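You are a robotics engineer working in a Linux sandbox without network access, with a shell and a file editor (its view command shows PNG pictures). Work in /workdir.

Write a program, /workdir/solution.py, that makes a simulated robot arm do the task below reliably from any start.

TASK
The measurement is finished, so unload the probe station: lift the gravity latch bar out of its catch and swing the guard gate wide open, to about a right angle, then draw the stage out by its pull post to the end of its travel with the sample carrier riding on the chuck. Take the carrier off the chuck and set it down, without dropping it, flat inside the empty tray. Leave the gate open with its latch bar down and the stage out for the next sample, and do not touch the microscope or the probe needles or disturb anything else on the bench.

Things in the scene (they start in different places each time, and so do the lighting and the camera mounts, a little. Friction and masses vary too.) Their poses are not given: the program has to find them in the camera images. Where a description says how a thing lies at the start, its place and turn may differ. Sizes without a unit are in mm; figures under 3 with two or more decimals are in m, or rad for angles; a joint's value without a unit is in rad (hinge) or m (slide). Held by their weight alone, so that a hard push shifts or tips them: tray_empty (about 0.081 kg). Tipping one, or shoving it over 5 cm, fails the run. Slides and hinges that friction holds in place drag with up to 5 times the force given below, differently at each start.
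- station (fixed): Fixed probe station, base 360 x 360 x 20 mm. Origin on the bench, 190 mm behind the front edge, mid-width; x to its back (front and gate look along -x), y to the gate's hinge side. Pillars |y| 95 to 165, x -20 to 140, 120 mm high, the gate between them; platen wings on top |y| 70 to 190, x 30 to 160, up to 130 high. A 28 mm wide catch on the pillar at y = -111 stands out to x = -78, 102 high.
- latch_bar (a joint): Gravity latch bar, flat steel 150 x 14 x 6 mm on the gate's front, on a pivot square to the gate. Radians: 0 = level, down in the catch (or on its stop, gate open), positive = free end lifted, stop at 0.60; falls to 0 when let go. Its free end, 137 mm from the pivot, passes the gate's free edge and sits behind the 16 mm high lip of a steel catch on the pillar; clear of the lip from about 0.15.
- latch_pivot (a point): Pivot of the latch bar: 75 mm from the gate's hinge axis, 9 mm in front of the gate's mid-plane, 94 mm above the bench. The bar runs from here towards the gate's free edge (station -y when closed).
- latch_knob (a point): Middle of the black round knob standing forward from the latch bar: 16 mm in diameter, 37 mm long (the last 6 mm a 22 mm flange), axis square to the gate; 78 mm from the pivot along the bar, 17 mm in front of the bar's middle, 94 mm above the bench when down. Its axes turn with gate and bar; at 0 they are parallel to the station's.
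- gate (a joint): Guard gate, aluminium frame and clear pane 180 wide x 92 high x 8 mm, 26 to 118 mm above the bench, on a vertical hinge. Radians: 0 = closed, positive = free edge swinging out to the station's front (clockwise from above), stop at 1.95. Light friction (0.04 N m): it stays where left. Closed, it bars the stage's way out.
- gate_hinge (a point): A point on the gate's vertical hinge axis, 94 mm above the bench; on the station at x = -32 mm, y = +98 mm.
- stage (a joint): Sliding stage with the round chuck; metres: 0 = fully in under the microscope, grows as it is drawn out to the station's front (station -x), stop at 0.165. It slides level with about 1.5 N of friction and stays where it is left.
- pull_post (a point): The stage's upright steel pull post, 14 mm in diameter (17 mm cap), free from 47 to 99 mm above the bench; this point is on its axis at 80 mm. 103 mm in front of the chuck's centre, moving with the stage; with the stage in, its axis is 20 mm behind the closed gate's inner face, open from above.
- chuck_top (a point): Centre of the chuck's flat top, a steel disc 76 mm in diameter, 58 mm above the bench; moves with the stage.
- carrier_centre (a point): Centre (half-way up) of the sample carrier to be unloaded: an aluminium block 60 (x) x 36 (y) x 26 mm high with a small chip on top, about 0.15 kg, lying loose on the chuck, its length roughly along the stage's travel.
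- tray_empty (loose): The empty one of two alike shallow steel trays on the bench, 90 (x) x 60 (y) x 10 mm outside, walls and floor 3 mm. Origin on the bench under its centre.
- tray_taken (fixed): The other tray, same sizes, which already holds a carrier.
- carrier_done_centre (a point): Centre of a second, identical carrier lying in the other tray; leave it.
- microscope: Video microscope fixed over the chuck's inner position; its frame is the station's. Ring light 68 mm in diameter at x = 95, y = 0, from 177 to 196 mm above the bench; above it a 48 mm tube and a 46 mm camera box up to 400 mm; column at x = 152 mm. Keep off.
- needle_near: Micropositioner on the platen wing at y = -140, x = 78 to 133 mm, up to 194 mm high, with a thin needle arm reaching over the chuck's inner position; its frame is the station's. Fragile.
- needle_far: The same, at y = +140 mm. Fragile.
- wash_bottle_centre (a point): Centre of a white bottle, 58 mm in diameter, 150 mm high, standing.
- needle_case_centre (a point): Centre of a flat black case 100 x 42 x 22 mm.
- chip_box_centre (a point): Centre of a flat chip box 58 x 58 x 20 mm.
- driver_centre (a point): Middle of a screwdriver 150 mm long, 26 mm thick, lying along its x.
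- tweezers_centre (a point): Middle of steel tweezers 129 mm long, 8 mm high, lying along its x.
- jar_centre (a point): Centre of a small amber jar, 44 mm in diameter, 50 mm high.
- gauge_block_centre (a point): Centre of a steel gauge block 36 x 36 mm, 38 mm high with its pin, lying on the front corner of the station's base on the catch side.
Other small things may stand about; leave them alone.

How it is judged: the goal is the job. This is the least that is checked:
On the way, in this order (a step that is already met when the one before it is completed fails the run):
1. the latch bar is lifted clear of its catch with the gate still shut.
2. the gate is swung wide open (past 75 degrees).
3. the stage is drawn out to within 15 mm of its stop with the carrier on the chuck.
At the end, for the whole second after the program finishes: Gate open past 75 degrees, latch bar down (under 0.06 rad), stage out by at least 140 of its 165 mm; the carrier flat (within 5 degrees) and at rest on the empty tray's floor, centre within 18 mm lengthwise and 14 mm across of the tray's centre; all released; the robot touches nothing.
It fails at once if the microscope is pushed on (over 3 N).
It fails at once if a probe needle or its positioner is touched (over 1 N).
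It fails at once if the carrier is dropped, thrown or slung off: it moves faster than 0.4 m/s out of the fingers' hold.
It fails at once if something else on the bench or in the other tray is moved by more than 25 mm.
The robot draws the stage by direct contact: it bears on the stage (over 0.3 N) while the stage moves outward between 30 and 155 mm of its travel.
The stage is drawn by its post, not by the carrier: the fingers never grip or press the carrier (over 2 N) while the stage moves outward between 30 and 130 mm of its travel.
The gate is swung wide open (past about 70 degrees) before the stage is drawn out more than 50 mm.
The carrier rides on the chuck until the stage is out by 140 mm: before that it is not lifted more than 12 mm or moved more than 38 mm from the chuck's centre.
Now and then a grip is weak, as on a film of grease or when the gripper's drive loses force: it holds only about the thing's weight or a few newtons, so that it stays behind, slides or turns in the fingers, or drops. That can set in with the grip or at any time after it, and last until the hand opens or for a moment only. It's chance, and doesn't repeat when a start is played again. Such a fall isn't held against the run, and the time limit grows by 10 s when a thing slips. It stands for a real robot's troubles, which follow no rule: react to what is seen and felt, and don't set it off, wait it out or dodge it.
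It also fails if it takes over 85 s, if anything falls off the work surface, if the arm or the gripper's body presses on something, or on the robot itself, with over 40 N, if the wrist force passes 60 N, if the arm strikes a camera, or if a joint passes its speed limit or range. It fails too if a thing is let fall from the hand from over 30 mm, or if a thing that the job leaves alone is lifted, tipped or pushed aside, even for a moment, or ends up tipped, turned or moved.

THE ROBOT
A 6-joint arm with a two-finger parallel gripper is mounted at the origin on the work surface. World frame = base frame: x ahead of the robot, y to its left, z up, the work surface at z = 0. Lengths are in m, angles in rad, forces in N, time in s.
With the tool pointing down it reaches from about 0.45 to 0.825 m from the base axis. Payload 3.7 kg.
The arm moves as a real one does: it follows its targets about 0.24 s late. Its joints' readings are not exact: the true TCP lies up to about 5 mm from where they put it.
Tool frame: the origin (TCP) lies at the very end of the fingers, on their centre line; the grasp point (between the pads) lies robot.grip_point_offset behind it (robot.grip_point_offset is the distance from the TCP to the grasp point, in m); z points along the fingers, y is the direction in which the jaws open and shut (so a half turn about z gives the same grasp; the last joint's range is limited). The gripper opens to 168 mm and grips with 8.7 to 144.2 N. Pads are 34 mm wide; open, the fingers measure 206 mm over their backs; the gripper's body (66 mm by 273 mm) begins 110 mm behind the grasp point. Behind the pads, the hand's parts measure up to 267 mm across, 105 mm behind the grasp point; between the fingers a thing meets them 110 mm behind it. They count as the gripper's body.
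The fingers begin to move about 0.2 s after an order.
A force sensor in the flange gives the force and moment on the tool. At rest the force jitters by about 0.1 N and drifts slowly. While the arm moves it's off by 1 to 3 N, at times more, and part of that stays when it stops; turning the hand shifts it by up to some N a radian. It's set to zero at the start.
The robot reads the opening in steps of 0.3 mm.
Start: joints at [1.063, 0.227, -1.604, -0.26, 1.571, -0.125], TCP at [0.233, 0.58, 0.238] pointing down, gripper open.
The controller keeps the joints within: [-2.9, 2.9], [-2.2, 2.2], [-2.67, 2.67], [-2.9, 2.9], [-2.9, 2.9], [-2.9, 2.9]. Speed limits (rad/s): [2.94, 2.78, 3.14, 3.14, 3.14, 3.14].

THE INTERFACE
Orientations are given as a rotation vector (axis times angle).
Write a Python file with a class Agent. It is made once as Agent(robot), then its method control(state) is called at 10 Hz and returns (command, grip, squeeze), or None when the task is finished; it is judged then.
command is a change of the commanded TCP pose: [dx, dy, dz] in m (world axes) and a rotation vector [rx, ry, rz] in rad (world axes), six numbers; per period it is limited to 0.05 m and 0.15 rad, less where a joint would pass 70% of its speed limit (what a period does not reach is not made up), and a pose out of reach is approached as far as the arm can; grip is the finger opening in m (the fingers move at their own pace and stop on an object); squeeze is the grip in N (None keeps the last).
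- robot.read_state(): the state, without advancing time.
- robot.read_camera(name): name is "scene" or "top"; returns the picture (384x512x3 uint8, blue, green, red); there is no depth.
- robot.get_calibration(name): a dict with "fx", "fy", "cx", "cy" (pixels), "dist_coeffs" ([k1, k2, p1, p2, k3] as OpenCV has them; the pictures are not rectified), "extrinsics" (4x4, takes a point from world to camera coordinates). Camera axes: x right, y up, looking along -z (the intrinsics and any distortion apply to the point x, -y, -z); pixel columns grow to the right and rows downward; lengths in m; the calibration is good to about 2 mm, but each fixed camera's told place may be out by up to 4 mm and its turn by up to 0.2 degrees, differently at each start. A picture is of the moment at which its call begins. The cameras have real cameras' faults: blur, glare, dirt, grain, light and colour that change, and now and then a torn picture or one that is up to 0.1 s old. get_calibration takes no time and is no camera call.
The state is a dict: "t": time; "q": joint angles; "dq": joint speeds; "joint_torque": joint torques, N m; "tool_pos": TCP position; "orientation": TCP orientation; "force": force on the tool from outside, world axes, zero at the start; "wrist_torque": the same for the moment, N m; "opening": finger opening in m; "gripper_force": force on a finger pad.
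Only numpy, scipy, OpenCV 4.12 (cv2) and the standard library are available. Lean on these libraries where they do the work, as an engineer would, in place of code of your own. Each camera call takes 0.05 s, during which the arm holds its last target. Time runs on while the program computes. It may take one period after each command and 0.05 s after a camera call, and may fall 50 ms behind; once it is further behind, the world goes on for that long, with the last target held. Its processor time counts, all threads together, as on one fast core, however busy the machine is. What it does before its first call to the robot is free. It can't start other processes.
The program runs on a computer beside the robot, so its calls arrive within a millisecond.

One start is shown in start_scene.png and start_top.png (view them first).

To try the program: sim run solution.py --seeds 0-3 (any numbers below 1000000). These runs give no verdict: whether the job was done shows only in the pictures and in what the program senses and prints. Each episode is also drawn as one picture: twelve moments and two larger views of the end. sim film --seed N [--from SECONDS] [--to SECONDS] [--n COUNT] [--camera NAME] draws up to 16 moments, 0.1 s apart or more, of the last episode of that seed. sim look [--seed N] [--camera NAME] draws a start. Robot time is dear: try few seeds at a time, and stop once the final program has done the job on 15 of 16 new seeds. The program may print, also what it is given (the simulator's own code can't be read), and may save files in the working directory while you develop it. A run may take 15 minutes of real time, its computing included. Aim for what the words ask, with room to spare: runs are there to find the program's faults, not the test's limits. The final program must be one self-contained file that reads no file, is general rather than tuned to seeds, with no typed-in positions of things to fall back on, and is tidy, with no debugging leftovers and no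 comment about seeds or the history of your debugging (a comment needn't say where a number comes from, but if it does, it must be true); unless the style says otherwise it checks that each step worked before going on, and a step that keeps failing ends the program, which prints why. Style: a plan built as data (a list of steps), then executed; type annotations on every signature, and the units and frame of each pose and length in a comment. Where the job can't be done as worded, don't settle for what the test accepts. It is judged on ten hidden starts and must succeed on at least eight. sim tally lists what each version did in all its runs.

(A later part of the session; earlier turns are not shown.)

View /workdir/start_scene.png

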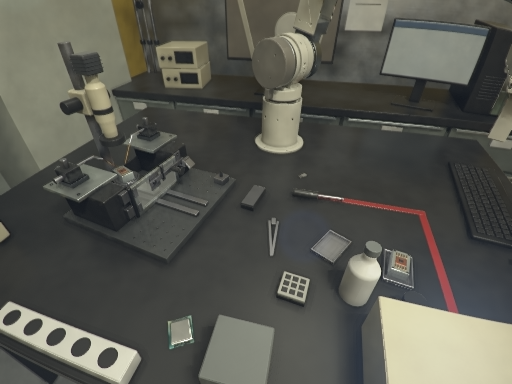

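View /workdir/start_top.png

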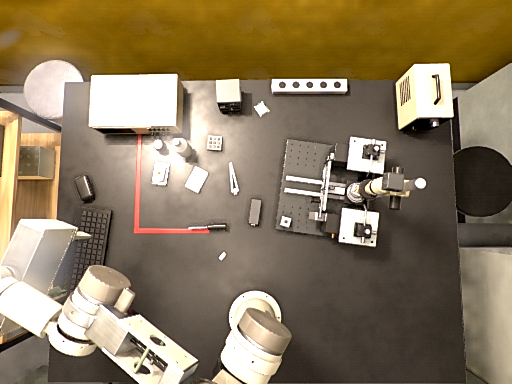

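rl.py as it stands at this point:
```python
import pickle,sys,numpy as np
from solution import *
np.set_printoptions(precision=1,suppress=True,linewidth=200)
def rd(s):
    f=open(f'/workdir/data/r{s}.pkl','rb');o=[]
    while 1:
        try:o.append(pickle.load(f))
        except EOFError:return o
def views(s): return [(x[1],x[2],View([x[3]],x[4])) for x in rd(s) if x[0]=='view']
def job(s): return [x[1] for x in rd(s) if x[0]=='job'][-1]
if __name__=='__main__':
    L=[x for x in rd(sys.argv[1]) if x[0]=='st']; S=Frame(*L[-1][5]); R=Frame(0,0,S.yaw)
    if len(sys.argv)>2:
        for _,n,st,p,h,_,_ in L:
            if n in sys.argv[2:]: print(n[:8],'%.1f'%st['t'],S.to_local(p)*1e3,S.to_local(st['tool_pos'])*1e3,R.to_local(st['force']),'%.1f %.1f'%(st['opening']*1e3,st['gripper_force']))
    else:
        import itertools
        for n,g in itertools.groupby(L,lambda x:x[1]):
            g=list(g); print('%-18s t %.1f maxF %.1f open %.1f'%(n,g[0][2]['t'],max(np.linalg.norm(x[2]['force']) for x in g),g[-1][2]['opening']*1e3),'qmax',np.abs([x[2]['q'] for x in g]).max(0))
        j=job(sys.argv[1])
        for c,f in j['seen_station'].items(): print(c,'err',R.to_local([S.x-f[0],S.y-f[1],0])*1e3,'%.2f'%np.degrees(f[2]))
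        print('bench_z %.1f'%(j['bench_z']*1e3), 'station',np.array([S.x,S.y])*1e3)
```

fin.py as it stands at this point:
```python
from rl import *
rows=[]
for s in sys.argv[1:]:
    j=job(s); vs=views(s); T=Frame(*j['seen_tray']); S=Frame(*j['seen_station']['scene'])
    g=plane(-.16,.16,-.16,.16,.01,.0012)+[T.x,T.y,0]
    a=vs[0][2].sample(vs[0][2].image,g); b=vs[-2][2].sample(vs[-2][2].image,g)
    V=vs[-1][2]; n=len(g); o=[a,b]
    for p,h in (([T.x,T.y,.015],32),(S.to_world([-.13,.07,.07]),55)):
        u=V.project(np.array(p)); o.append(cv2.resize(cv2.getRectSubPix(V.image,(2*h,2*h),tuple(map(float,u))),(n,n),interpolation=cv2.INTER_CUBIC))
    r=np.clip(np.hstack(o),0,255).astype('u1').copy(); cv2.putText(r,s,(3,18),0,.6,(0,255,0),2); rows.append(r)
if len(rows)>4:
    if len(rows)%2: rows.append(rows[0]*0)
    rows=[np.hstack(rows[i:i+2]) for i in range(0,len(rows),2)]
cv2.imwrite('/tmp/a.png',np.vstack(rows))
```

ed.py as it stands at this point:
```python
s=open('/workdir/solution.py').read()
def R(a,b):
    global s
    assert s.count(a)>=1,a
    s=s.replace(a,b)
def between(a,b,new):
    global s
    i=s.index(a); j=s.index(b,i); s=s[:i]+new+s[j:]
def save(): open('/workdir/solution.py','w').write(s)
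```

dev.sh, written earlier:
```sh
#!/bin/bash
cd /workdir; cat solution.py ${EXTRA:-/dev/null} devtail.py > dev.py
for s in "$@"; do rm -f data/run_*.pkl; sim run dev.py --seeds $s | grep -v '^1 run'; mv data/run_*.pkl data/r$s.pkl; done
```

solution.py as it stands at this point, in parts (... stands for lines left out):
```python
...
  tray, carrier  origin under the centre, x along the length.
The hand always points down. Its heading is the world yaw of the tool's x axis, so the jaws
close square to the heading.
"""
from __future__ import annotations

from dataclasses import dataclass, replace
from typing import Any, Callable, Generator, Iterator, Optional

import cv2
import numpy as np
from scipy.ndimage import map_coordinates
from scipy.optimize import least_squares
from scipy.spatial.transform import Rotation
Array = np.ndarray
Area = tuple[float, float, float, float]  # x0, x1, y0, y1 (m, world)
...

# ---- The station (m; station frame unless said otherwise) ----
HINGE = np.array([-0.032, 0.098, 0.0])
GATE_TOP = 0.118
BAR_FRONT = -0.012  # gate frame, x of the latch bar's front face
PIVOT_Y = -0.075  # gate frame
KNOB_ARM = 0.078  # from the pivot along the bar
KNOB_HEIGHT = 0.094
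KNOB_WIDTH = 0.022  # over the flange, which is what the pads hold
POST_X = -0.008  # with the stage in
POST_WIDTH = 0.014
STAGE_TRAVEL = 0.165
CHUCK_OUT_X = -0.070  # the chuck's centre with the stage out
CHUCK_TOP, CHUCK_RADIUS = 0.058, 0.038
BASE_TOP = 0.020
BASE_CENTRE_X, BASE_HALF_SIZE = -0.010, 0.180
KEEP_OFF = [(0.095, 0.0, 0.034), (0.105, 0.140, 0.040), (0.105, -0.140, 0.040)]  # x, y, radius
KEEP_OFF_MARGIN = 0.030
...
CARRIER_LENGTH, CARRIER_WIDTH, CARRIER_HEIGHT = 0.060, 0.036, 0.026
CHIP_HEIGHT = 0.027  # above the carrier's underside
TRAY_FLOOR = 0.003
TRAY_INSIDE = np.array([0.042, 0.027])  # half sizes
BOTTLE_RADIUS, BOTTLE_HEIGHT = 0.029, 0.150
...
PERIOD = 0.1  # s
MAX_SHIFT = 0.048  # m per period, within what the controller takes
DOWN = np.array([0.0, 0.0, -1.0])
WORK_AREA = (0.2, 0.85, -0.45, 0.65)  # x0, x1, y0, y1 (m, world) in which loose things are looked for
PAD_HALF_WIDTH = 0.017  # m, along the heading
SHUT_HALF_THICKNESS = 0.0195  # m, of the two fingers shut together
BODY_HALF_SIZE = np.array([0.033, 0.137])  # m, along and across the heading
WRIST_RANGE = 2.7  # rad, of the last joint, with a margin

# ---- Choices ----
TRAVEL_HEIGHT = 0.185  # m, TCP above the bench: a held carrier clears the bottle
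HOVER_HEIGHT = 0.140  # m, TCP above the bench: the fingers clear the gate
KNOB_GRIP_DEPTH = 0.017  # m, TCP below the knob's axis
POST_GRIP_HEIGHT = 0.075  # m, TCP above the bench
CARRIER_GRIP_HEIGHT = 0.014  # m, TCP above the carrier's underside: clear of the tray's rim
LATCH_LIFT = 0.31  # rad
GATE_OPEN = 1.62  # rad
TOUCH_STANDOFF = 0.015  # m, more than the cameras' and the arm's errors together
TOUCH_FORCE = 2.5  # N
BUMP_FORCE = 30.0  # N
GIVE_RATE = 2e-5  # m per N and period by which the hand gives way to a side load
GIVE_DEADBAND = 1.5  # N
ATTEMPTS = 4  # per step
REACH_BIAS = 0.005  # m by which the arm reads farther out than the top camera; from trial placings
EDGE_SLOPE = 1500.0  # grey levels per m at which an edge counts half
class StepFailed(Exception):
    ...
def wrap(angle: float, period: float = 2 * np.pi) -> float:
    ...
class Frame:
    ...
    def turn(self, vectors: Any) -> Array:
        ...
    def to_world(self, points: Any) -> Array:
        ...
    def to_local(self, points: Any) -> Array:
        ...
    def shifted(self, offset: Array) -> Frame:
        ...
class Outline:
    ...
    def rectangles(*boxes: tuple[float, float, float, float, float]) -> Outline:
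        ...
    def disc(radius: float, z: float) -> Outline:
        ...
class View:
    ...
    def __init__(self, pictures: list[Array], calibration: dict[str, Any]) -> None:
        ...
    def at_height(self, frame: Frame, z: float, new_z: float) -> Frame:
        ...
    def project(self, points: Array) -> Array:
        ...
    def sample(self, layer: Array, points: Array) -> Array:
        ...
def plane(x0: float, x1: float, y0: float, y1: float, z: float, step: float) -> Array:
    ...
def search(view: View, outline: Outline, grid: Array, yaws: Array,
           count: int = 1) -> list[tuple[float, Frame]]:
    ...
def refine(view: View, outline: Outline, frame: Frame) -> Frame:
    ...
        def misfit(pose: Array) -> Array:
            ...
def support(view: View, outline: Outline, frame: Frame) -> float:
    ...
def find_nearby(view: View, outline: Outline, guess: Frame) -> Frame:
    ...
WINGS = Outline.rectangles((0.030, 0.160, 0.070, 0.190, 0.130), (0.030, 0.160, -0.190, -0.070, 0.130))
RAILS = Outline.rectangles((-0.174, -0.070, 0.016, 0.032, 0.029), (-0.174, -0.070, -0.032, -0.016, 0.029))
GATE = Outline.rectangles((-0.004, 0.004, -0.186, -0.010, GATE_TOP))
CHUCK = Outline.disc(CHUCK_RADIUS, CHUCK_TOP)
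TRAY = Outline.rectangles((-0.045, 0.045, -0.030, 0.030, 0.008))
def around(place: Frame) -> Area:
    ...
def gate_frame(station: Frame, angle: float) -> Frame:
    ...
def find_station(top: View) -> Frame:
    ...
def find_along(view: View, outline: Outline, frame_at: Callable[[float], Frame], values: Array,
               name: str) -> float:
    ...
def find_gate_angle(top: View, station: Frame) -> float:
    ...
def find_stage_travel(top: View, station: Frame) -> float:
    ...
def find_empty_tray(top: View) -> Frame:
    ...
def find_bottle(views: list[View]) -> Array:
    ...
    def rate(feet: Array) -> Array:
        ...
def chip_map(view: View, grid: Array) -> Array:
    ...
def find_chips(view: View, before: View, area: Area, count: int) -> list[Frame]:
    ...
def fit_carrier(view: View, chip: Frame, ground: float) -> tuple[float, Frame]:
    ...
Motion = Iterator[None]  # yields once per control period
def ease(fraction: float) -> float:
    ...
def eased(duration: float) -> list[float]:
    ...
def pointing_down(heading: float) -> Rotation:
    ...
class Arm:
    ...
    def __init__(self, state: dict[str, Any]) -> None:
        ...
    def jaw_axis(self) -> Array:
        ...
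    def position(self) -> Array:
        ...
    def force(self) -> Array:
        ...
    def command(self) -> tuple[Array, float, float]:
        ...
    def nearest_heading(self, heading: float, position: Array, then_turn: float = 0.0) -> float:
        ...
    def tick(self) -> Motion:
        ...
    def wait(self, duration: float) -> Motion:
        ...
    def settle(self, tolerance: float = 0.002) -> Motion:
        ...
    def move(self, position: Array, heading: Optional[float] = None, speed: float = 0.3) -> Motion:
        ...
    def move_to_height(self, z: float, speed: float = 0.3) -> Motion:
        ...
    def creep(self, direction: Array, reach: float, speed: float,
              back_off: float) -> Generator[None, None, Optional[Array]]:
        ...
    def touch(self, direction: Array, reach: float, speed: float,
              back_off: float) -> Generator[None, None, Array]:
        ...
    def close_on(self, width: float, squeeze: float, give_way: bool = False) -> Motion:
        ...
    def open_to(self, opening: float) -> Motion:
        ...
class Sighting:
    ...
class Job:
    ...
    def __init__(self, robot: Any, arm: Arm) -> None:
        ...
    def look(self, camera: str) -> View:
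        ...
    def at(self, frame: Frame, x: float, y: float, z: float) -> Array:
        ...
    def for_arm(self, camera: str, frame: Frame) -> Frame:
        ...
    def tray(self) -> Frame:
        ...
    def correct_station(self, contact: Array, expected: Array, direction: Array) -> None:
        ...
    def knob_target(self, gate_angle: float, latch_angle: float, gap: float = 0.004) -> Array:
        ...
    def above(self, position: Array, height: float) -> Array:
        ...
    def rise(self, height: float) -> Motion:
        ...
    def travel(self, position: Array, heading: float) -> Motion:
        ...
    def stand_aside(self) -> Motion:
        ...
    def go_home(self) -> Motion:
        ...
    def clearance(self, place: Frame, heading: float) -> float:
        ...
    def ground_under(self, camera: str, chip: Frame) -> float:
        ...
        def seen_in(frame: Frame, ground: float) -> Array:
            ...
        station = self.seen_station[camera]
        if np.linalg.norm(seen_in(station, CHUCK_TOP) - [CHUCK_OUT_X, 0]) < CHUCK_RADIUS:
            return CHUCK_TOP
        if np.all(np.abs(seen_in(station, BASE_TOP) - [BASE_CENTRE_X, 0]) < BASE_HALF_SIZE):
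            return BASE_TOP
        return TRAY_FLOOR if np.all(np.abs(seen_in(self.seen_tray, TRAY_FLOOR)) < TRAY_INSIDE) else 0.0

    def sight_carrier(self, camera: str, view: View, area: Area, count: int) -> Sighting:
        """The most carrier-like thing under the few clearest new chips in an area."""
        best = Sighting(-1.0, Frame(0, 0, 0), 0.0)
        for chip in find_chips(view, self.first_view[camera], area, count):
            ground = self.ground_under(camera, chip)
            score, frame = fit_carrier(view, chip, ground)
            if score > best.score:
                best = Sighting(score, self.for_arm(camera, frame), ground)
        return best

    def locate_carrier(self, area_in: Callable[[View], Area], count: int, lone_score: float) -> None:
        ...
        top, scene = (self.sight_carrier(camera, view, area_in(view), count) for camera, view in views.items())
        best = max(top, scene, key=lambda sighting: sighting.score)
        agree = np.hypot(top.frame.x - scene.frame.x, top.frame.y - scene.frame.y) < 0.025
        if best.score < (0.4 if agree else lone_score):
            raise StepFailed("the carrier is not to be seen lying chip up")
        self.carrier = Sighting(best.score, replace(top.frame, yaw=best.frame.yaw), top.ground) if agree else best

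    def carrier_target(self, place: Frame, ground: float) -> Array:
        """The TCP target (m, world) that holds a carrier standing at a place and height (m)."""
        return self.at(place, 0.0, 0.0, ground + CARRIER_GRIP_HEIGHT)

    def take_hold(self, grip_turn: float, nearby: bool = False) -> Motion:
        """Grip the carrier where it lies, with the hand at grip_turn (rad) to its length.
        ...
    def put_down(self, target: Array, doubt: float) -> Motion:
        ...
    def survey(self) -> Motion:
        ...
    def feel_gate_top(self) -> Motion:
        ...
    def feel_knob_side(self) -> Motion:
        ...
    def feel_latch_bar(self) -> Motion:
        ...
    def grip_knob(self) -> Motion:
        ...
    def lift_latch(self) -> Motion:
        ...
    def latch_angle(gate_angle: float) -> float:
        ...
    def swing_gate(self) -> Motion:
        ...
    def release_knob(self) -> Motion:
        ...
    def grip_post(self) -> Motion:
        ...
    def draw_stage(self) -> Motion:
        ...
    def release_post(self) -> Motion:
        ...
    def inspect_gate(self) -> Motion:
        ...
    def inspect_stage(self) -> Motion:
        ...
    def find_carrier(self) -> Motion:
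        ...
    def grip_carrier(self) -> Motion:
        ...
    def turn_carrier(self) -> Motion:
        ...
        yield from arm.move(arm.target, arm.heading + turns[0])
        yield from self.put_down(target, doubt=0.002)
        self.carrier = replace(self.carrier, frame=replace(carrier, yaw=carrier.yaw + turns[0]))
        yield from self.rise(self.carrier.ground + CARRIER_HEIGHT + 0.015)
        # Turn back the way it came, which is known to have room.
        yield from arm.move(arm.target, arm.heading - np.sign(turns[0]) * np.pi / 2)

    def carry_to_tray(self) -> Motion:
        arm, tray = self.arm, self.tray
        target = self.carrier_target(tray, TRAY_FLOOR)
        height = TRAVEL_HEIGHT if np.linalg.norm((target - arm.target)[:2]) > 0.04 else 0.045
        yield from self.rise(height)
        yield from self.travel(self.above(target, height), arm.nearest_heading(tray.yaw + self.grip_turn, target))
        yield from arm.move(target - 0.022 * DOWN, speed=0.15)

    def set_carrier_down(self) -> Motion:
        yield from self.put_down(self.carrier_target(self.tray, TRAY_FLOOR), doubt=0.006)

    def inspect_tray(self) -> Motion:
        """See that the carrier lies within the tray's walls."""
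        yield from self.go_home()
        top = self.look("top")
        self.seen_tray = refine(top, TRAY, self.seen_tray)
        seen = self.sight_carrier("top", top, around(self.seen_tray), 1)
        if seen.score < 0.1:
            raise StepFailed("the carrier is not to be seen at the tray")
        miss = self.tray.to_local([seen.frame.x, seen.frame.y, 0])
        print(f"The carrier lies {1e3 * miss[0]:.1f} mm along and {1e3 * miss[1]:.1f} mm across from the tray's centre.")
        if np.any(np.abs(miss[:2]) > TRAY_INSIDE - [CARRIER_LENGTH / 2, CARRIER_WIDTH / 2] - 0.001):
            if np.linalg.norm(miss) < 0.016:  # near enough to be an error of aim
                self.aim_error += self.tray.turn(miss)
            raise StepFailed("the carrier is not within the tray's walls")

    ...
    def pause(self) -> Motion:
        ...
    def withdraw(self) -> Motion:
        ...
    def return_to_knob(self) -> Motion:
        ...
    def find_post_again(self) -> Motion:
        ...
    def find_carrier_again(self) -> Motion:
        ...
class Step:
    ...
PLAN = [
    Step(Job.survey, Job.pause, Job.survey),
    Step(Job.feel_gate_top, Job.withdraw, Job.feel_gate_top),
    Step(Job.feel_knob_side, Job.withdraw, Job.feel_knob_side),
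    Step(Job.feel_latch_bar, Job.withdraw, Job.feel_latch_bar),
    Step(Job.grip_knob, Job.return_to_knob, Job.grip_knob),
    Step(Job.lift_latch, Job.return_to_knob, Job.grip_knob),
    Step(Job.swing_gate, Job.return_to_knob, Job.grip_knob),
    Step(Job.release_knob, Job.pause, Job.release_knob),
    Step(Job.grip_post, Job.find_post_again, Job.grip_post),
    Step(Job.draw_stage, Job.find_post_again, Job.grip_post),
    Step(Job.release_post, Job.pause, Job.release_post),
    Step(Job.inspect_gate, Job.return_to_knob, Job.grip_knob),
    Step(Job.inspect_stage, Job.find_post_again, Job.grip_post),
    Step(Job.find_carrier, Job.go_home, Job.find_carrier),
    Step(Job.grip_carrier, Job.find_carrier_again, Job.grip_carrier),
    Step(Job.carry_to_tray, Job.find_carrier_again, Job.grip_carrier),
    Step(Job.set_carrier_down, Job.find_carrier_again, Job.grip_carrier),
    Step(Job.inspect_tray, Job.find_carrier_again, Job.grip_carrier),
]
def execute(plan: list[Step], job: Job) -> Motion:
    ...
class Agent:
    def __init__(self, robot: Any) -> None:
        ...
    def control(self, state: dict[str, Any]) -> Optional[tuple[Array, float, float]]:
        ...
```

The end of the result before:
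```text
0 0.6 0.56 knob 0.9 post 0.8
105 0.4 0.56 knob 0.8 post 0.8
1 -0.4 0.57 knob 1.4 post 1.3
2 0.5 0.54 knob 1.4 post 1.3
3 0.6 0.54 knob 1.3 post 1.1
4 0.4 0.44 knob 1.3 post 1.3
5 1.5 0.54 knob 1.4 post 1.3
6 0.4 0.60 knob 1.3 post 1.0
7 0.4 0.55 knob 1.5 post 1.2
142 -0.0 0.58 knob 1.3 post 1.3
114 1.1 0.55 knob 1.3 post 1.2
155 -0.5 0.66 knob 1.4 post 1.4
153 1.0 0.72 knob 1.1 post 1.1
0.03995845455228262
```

```bash
cd /workdir; sed -i 's/^SHUT_HALF_THICKNESS = .*/SHUT_HALF_THICKNESS = 0.0185  # m, of the two fingers shut together, as a touch finds it/' solution.py
(cat inj.py; echo "FAULTS={'swing_gate':(8,1.0),'draw_stage':(10,.6)}") > x2.py
(cat inj.py; echo "FAULTS={'carry_to_tray':(23,.3)}") > x3.py
EXTRA=x2.py ./dev.sh 5; EXTRA=x3.py ./dev.sh 6; python3 rl.py 5 | cut -c1-50; python3 rl.py 6| cut -c1-50 | tail -14; python3 fin.py 5 6
```

View /tmp/a.png

```text
seed 5: ran (62.8 s, 0.6 s of it while the program computed)
  peaks (forces smoothed over 0.04 s; joint_speed as a share of its limit): {'wrist_N': 17.47, 'joint_speed': 0.38}
  printed:
    inject swing_gate 18.9
    inject draw_stage 28.9
    29.9 s: draw_stage failed: it slipped out of the fingers
    carrier 0.85 [-73.4  -1.8  58. ] -19.7 clear [22, 11]
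    The carrier lies 0.2 mm along and -2.3 mm across from the tray's centre.
    Done: gate open, stage out, carrier in the tray.
seed 5 drawn, picture: /workdir/pics/film_30_5.png
seed 6: ran (49.21 s, 0.71 s of it while the program computed)
  peaks (forces smoothed over 0.04 s; joint_speed as a share of its limit): {'wrist_N': 16.96, 'joint_speed': 0.39}
  printed:
    carrier 0.86 [-66.4   2.   58. ] -6.5 clear [176, 143]
    inject carry_to_tray 43.5
    44.1 s: carry_to_tray failed: it slipped out of the fingers
    Giving up: find_carrier_again failed: the carrier is not to be seen lying chip up
seed 6 drawn, picture: /workdir/pics/film_31_6.png
survey             t 0.0 maxF 0.0 open 168.1 qmax 
feel_gate_top      t 1.1 maxF 18.2 open 0.6 qmax [
feel_knob_side     t 7.8 maxF 7.3 open 0.6 qmax [0
feel_latch_bar     t 11.2 maxF 11.0 open 34.0 qmax
grip_knob          t 15.8 maxF 3.3 open 21.3 qmax 
lift_latch         t 16.6 maxF 11.8 open 21.3 qmax
swing_gate         t 18.1 maxF 9.2 open 21.0 qmax 
release_knob       t 22.8 maxF 5.7 open 35.9 qmax 
grip_post          t 23.8 maxF 7.9 open 13.7 qmax 
draw_stage         t 28.1 maxF 11.6 open 16.7 qmax
find_post_again    t 29.9 maxF 7.2 open 34.0 qmax 
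grip_post          t 32.9 maxF 6.3 open 13.7 qmax 
draw_stage         t 36.3 maxF 13.4 open 13.7 qmax
release_post       t 41.2 maxF 12.5 open 28.0 qmax
inspect_gate       t 44.0 maxF 4.9 open 28.0 qmax 
inspect_stage      t 44.4 maxF 5.3 open 28.0 qmax 
find_carrier       t 44.8 maxF 5.5 open 28.0 qmax 
grip_carrier       t 45.4 maxF 6.9 open 36.2 qmax 
carry_to_tray      t 49.4 maxF 6.1 open 36.2 qmax 
set_carrier_down   t 54.5 maxF 8.4 open 43.8 qmax 
inspect_tray       t 57.9 maxF 4.2 open 45.9 qmax 
end                t 60.8 maxF 1.6 open 45.9 qmax 
top err [1.6 4.7 0. ] -93.10
scene err [2.7 1.4 0. ] -92.50
bench_z 3.5 station [ 589.  -233.1]
release_knob       t 22.8 maxF 4.0 open 35.9 qmax 
grip_post          t 23.8 maxF 10.1 open 13.7 qmax
draw_stage         t 28.1 maxF 15.5 open 13.7 qmax
release_post       t 33.2 maxF 12.9 open 28.0 qmax
inspect_gate       t 35.9 maxF 6.2 open 28.0 qmax 
inspect_stage      t 36.3 maxF 6.5 open 28.0 qmax 
find_carrier       t 36.6 maxF 6.8 open 28.0 qmax 
grip_carrier       t 37.2 maxF 7.5 open 35.9 qmax 
carry_to_tray      t 41.3 maxF 8.6 open 38.9 qmax 
find_carrier_again t 44.1 maxF 7.2 open 10.6 qmax 
end                t 46.8 maxF 4.2 open 10.6 qmax 
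top err [-0.4  3.9  0. ] -89.78
scene err [3.7 0.1 0. ] -90.20
bench_z 3.5 station [ 561.4 -265.8]
```

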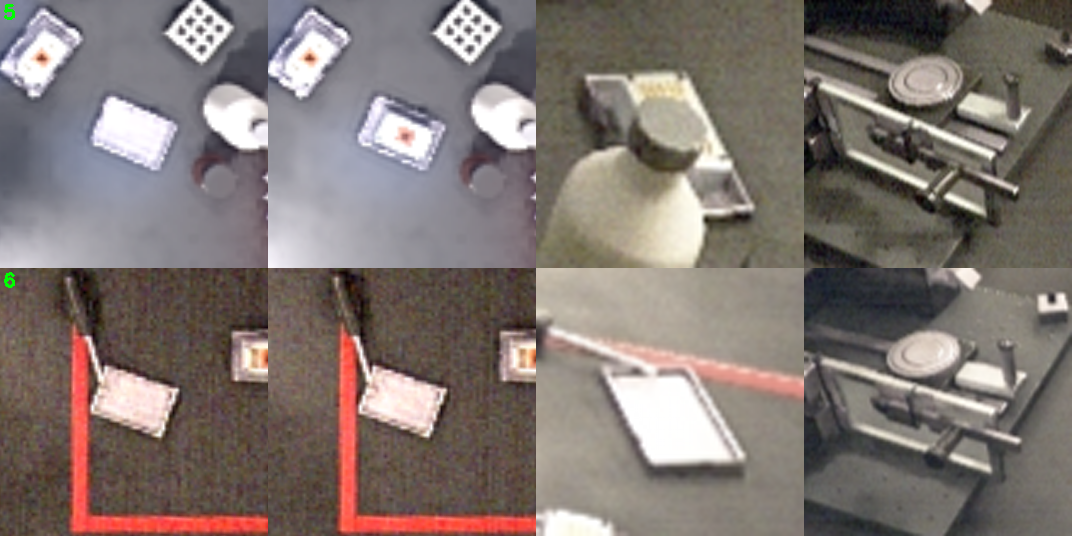

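```bash
cd /workdir; python3 - <<'E'
from rl import *
o=[]
for c,t,V in views(6)[-2:]:
    o.append(V.sample(V.image,plane(.25,.75,-.25,.4,.026,.001)))
cv2.imwrite('/tmp/a.png',np.hstack(o).astype('u1'))
E
```

View /tmp/a.png

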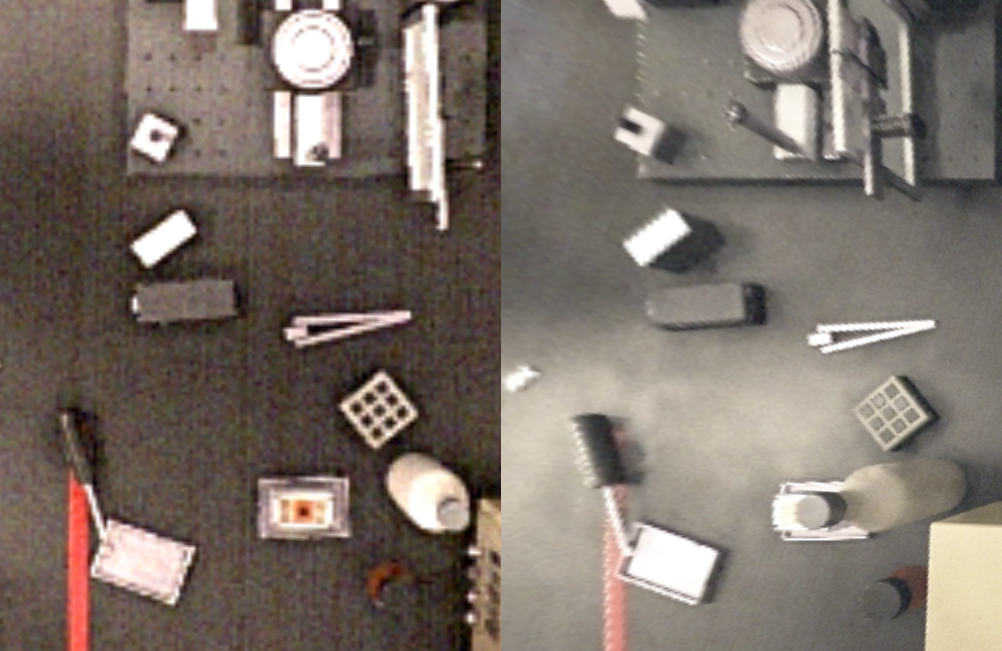

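```bash
cd /workdir; (cat inj.py; echo "FAULTS={'carry_to_tray':(25,.3)}") > x3.py
cat > x4.py <<'E'

_carry=Job.carry_to_tray
def carry_to_tray(j):
    if not hasattr(j,'once'): j.once=1; j.aim_error+=[0,.012,0]
    yield from _carry(j)
PLAN[[p.action for p in PLAN].index(_carry)]=Step(carry_to_tray,Job.find_carrier_again,Job.grip_carrier)
E
EXTRA=x3.py ./dev.sh 2; EXTRA=x4.py ./dev.sh 4; python3 rl.py 2 | cut -c1-50|tail -12; python3 rl.py 4| cut -c1-50 | tail -12; python3 fin.py 2 4
```

View /tmp/a.png

```text
seed 2: ran (50.58 s, 0.68 s of it while the program computed)
  peaks (forces smoothed over 0.04 s; joint_speed as a share of its limit): {'wrist_N': 16.87, 'joint_speed': 0.38}
  printed:
    carrier 0.82 [-70.9   2.7  58. ] -15.5 clear [56, 107]
    inject carry_to_tray 44.9
    45.5 s: carry_to_tray failed: it slipped out of the fingers
    Giving up: find_carrier_again failed: the carrier is not to be seen lying chip up
seed 2 drawn, picture: /workdir/pics/film_32_2.png
seed 4: ran (54.28 s, 0.63 s of it while the program computed)
  peaks (forces smoothed over 0.04 s; joint_speed as a share of its limit): {'wrist_N': 14.42, 'joint_speed': 0.4}
  printed:
    carrier 0.87 [-69.3  -0.1  58. ] -14.4 clear [25, 55]
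    The carrier lies 4.7 mm along and -10.4 mm across from the tray's centre.
    50.5 s: inspect_tray failed: the carrier is not within the tray's walls
    Giving up: find_carrier_again failed: the carrier is not to be seen lying chip up
seed 4 drawn, picture: /workdir/pics/film_33_4.png
draw_stage         t 29.2 maxF 12.1 open 13.7 qmax
release_post       t 34.4 maxF 11.4 open 28.0 qmax
inspect_gate       t 37.1 maxF 2.5 open 28.0 qmax 
inspect_stage      t 37.5 maxF 2.4 open 28.0 qmax 
find_carrier       t 37.9 maxF 2.5 open 28.0 qmax 
grip_carrier       t 38.5 maxF 3.9 open 36.5 qmax 
carry_to_tray      t 42.5 maxF 5.8 open 39.5 qmax 
find_carrier_again t 45.5 maxF 3.6 open 10.6 qmax 
end                t 48.2 maxF 2.7 open 10.6 qmax 
top err [ 2.2 -2.2  0. ] -99.12
scene err [11.8 -0.8  0. ] -98.91
bench_z 3.4 station [ 513.  -277.8]
inspect_gate       t 35.7 maxF 5.9 open 28.0 qmax 
inspect_stage      t 36.1 maxF 5.8 open 28.0 qmax 
find_carrier       t 36.4 maxF 6.0 open 28.0 qmax 
grip_carrier       t 37.0 maxF 7.8 open 35.9 qmax 
carry_to_tray      t 41.0 maxF 7.0 open 35.9 qmax 
set_carrier_down   t 45.6 maxF 12.3 open 43.5 qmax
inspect_tray       t 47.3 maxF 5.1 open 45.9 qmax 
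find_carrier_again t 50.5 maxF 4.0 open 55.9 qmax 
end                t 51.9 maxF 3.6 open 55.9 qmax 
top err [0.7 7.4 0. ] -99.52
scene err [3.2 3.8 0. ] -99.47
bench_z 3.4 station [ 455.5 -316. ]
```

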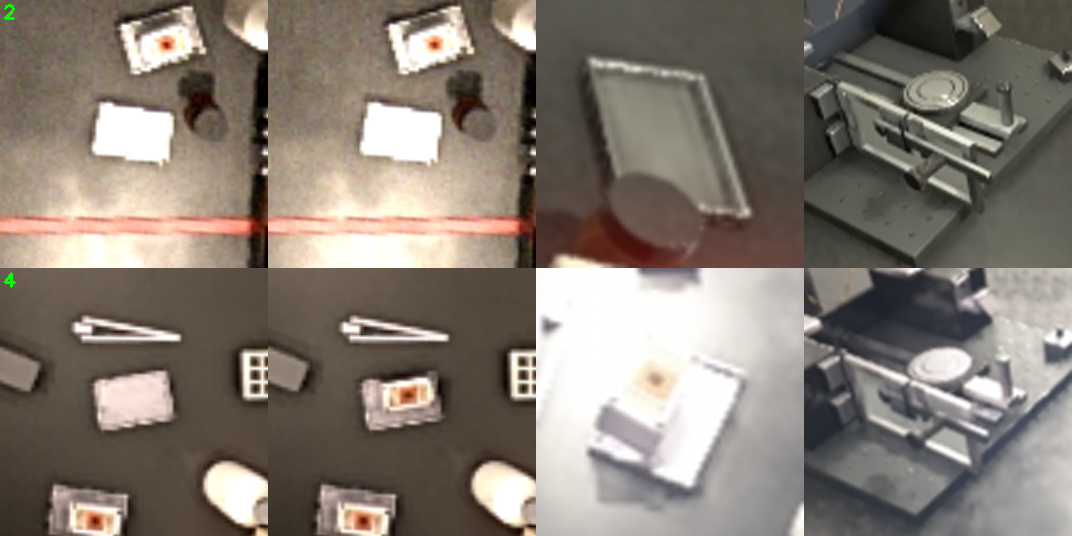

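```bash
cd /workdir; cat > t12.py <<'E'
from rl import *
rows=[]
for s in sys.argv[1:]:
  o=[];vs=views(s)
  for (c,t,V),(_,_,V0) in zip(vs[-4:-2],vs[:2]):
    o.append(V.sample(V.image,plane(.25,.75,-.25,.4,.026,.0012)))
    g=plane(*WORK_AREA,CHIP_HEIGHT,.002); m=chip_map(V,g)
    for ch in find_chips(V,V0,WORK_AREA,3):
        a,f=fit_carrier(V,ch,0.); print(s,c,'%.2f'%a,np.array([f.x,f.y])*1e3,'%.0f'%np.degrees(f.yaw),'peak %.0f'%m[int((ch.y-WORK_AREA[2])/.002+.5),int((ch.x-WORK_AREA[0])/.002+.5)])
  rows.append(np.hstack(o))
cv2.imwrite('/tmp/a.png',np.hstack(rows).astype('u1'))
E
python3 t12.py 2 4
```

View /tmp/a.png

```text
2 top -0.08 [537.1 646.9] 20 peak 22
2 top 0.17 [469.6 620.5] -33 peak 19
2 top 0.30 [ 321.5 -379.5] 87 peak 19
2 scene 0.23 [539.7  54.2] 64 peak 17
2 scene 0.19 [574.9  60. ] 72 peak 14
4 top 0.80 [596.2 114.9] -6 peak 103
4 top 0.15 [ 446.9 -204.7] 59 peak 28
4 top 0.44 [ 460.8 -153.6] 83 peak 26
4 scene 0.14 [590.3 116.2] -29 peak 52
4 scene 0.40 [ 454.3 -397.5] -80 peak 12
4 scene 0.13 [586.4 462.2] 6 peak 10
```

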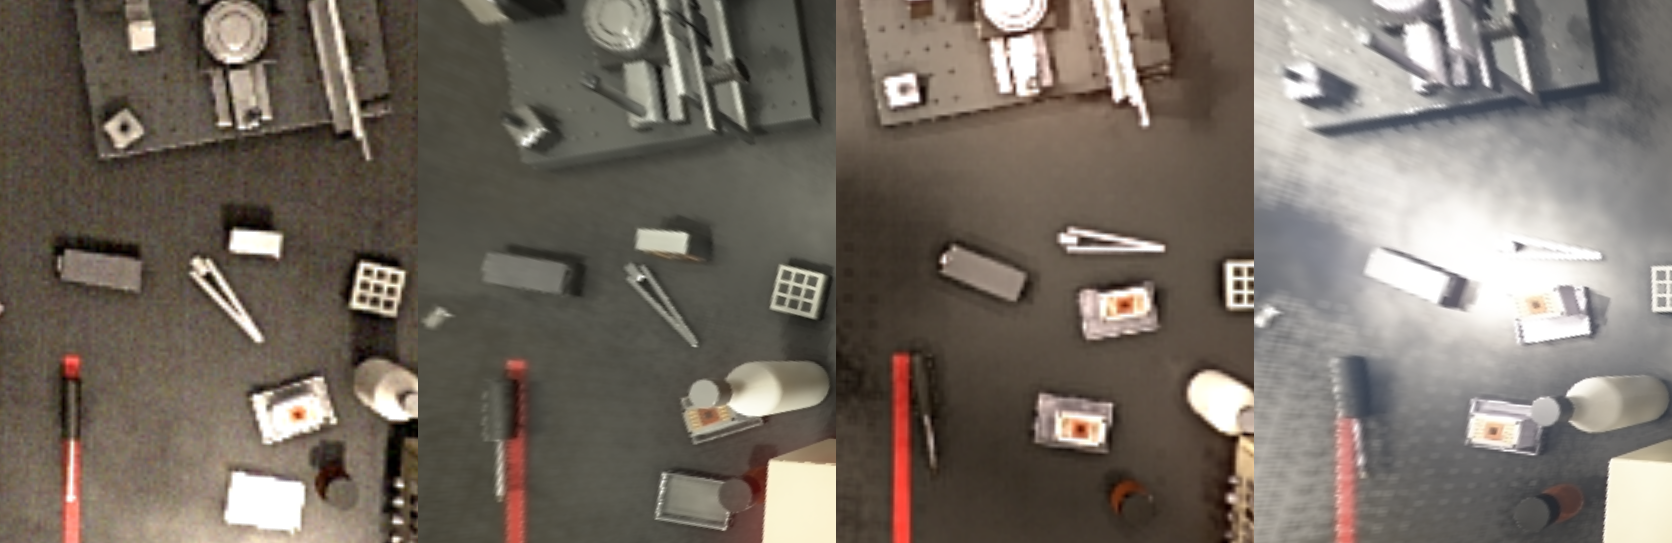

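```bash
cd /workdir; python3 - <<'E'
from ed import *
between("    def sight_carrier","    def carrier_target",'''    def sightings(self, camera: str, view: View, area: Area, count: int) -> list[Sighting]:
        """The carrier as it would lie under each of the few clearest new chips in an area."""
        found = []
        for chip in find_chips(view, self.first_view[camera], area, count):
            ground = self.ground_under(camera, chip)
            score, frame = fit_carrier(view, chip, ground)
            found.append(Sighting(score, self.for_arm(camera, frame), ground))
        return found

    def locate_carrier(self, area_in: Callable[[View], Area], count: int, lone_score: float) -> None:
        """Look for the carrier with both cameras, under the few clearest new chips in an area.
        What only one camera shows must reach lone_score. The top camera gives the truer place,
        but glare can hide the carrier's edges, and so its yaw, from it."""
        views = {camera: self.look(camera) for camera in ("top", "scene")}
        top, scene = (self.sightings(camera, view, area_in(view), count) for camera, view in views.items())
        agreed = []
        for a, b in product(top, scene):
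            clearer = a if a.score > b.score else b
            if np.hypot(a.frame.x - b.frame.x, a.frame.y - b.frame.y) < 0.025 and clearer.score > 0.4:
                agreed.append(Sighting(clearer.score, replace(a.frame, yaw=clearer.frame.yaw), a.ground))
        candidates = agreed or [s for s in top + scene if s.score > lone_score]
        if not candidates:
            raise StepFailed("the carrier is not to be seen lying chip up")
        self.carrier = max(candidates, key=lambda sighting: sighting.score)

    def low_way_is_clear(self, start: Array, end: Array) -> bool:
        """Whether the carrier can go straight from start to end (m, world) at CARRY_HEIGHT:
        in front of the station, within reach, and wide of the bottle and of the open gate."""
        way = np.linspace(start, end, 50) * [1, 1, 0]
        bar_end = gate_frame(self.station, self.gate_angle).to_world([BAR_FRONT, PIVOT_Y - BAR_REACH, 0])
        room = min(np.linalg.norm(way - self.bottle, axis=1).min() - BOTTLE_RADIUS,
                   np.linalg.norm(way - bar_end, axis=1).min())
        return bool(room > LOAD_RADIUS + 0.015 and np.linalg.norm(way, axis=1).min() > LOW_REACH
                    and self.station.to_local(way)[:, 0].max() < EXIT_X + 0.005)

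''')
R("from typing","from itertools import product\nfrom typing")
R("KNOB_HEIGHT =","BAR_REACH = 0.137  # from the pivot to the bar's free end\nKNOB_HEIGHT =")
R("WRIST_RANGE =","LOAD_RADIUS = 0.052  # m, of the fingers and the carrier about the TCP, at most\nLOW_REACH = 0.40  # m from the base; nearer than this the elbow cannot fold to CARRY_HEIGHT\nWRIST_RANGE =")
R("KNOB_GRIP_DEPTH =","""EXIT_HEIGHT = 0.128  # m, TCP above the bench: a held carrier clears the pull post
EXIT_X = -0.250  # m, station frame: a held carrier is past the pull post
CARRY_HEIGHT = 0.078  # m, TCP above the bench: a held carrier clears the small things
KNOB_GRIP_DEPTH =""")
between("    def carry_to_tray","    def set_carrier_down",'''    def carry_to_tray(self) -> Motion:
        """Carry low where the way is clear, since a carrier that falls from high up tumbles;
        otherwise over everything."""
        arm, on_chuck = self.arm, self.carrier.ground == CHUCK_TOP
        target = self.carrier_target(self.tray, TRAY_FLOOR)
        heading = arm.nearest_heading(self.tray.yaw + self.grip_turn, target)
        start = self.station.to_world([EXIT_X, 0, 0]) if on_chuck else arm.target
        if self.low_way_is_clear(start, target):
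            if on_chuck:
                yield from self.rise(EXIT_HEIGHT)
                yield from arm.move(self.above(start, EXIT_HEIGHT), speed=0.16)
            yield from arm.move(self.above(start, CARRY_HEIGHT))
            yield from arm.move(self.above(target, CARRY_HEIGHT), heading, speed=0.14)
        else:
            yield from self.rise(TRAVEL_HEIGHT)
            yield from self.travel(self.above(target, TRAVEL_HEIGHT), heading)
        yield from arm.move(target - 0.022 * DOWN, speed=0.15)

''')
R('''        seen = self.sight_carrier("top", top, around(self.seen_tray), 1)
        if seen.score < 0.1:
''','''        seen = self.sightings("top", top, around(self.seen_tray), 1)
        if not seen or seen[0].score < 0.1:
''')
R("[seen.frame.x, seen.frame.y, 0]","[seen[0].frame.x, seen[0].frame.y, 0]")
save()
E
(cat inj.py; echo "FAULTS={'carry_to_tray':(36,.3)}") > x3.py
EXTRA=x3.py ./dev.sh 2; EXTRA=x4.py ./dev.sh 4; python3 rl.py 2 | cut -c1-50|tail -12; python3 rl.py 4| cut -c1-50 | tail -12; python3 fin.py 2 4
```

View /tmp/a.png

```text
seed 2: ran (79.84 s, 0.69 s of it while the program computed)
  peaks (forces smoothed over 0.04 s; joint_speed as a share of its limit): {'wrist_N': 16.87, 'joint_speed': 0.5}
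  printed:
    carrier 0.82 [-71.7   2.2  58. ] -14.0 clear [56, 107]
    inject carry_to_tray 46.0
    46.6 s: carry_to_tray failed: it slipped out of the fingers
    carrier 0.94 [-414.6  -18.7    0. ] 27.5 clear [56, 107]
    The carrier lies 0.4 mm along and -0.2 mm across from the tray's centre.
    Done: gate open, stage out, carrier in the tray.
seed 2 drawn, picture: /workdir/pics/film_34_2.png
seed 4: ran (73.52 s, 0.62 s of it while the program computed)
  peaks (forces smoothed over 0.04 s; joint_speed as a share of its limit): {'wrist_N': 14.42, 'joint_speed': 0.4}
  printed:
    carrier 0.87 [-69.3  -0.1  58. ] -14.4 clear [25, 55]
    The carrier lies 5.0 mm along and -10.2 mm across from the tray's centre.
    53.2 s: inspect_tray failed: the carrier is not within the tray's walls
    carrier 0.82 [-448.8   71.     3. ] -86.5 clear [32, 53]
    The carrier lies -1.6 mm along and -3.9 mm across from the tray's centre.
    Done: gate open, stage out, carrier in the tray.
seed 4 drawn, picture: /workdir/pics/film_35_4.png
find_carrier       t 37.9 maxF 2.3 open 28.0 qmax 
grip_carrier       t 38.5 maxF 4.0 open 36.8 qmax 
carry_to_tray      t 42.5 maxF 5.3 open 39.8 qmax 
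find_carrier_again t 46.6 maxF 3.4 open 10.6 qmax 
grip_carrier       t 50.0 maxF 7.6 open 35.9 qmax 
carry_to_tray      t 69.0 maxF 3.7 open 35.9 qmax 
set_carrier_down   t 71.9 maxF 6.1 open 43.5 qmax 
inspect_tray       t 75.0 maxF 3.2 open 45.9 qmax 
end                t 77.8 maxF 1.2 open 45.9 qmax 
top err [ 2.2 -2.2  0. ] -99.12
scene err [11.8 -0.8  0. ] -98.91
bench_z 3.4 station [ 513.  -277.8]
carry_to_tray      t 41.0 maxF 7.4 open 35.9 qmax 
set_carrier_down   t 46.0 maxF 10.4 open 43.5 qmax
inspect_tray       t 50.0 maxF 5.0 open 45.9 qmax 
find_carrier_again t 53.2 maxF 4.1 open 55.9 qmax 
grip_carrier       t 54.6 maxF 5.4 open 38.9 qmax 
carry_to_tray      t 63.7 maxF 4.7 open 38.9 qmax 
set_carrier_down   t 65.1 maxF 6.5 open 38.9 qmax 
inspect_tray       t 68.3 maxF 4.8 open 45.9 qmax 
end                t 71.5 maxF 4.7 open 45.9 qmax 
top err [0.7 7.4 0. ] -99.52
scene err [3.2 3.8 0. ] -99.47
bench_z 3.4 station [ 455.5 -316. ]
```

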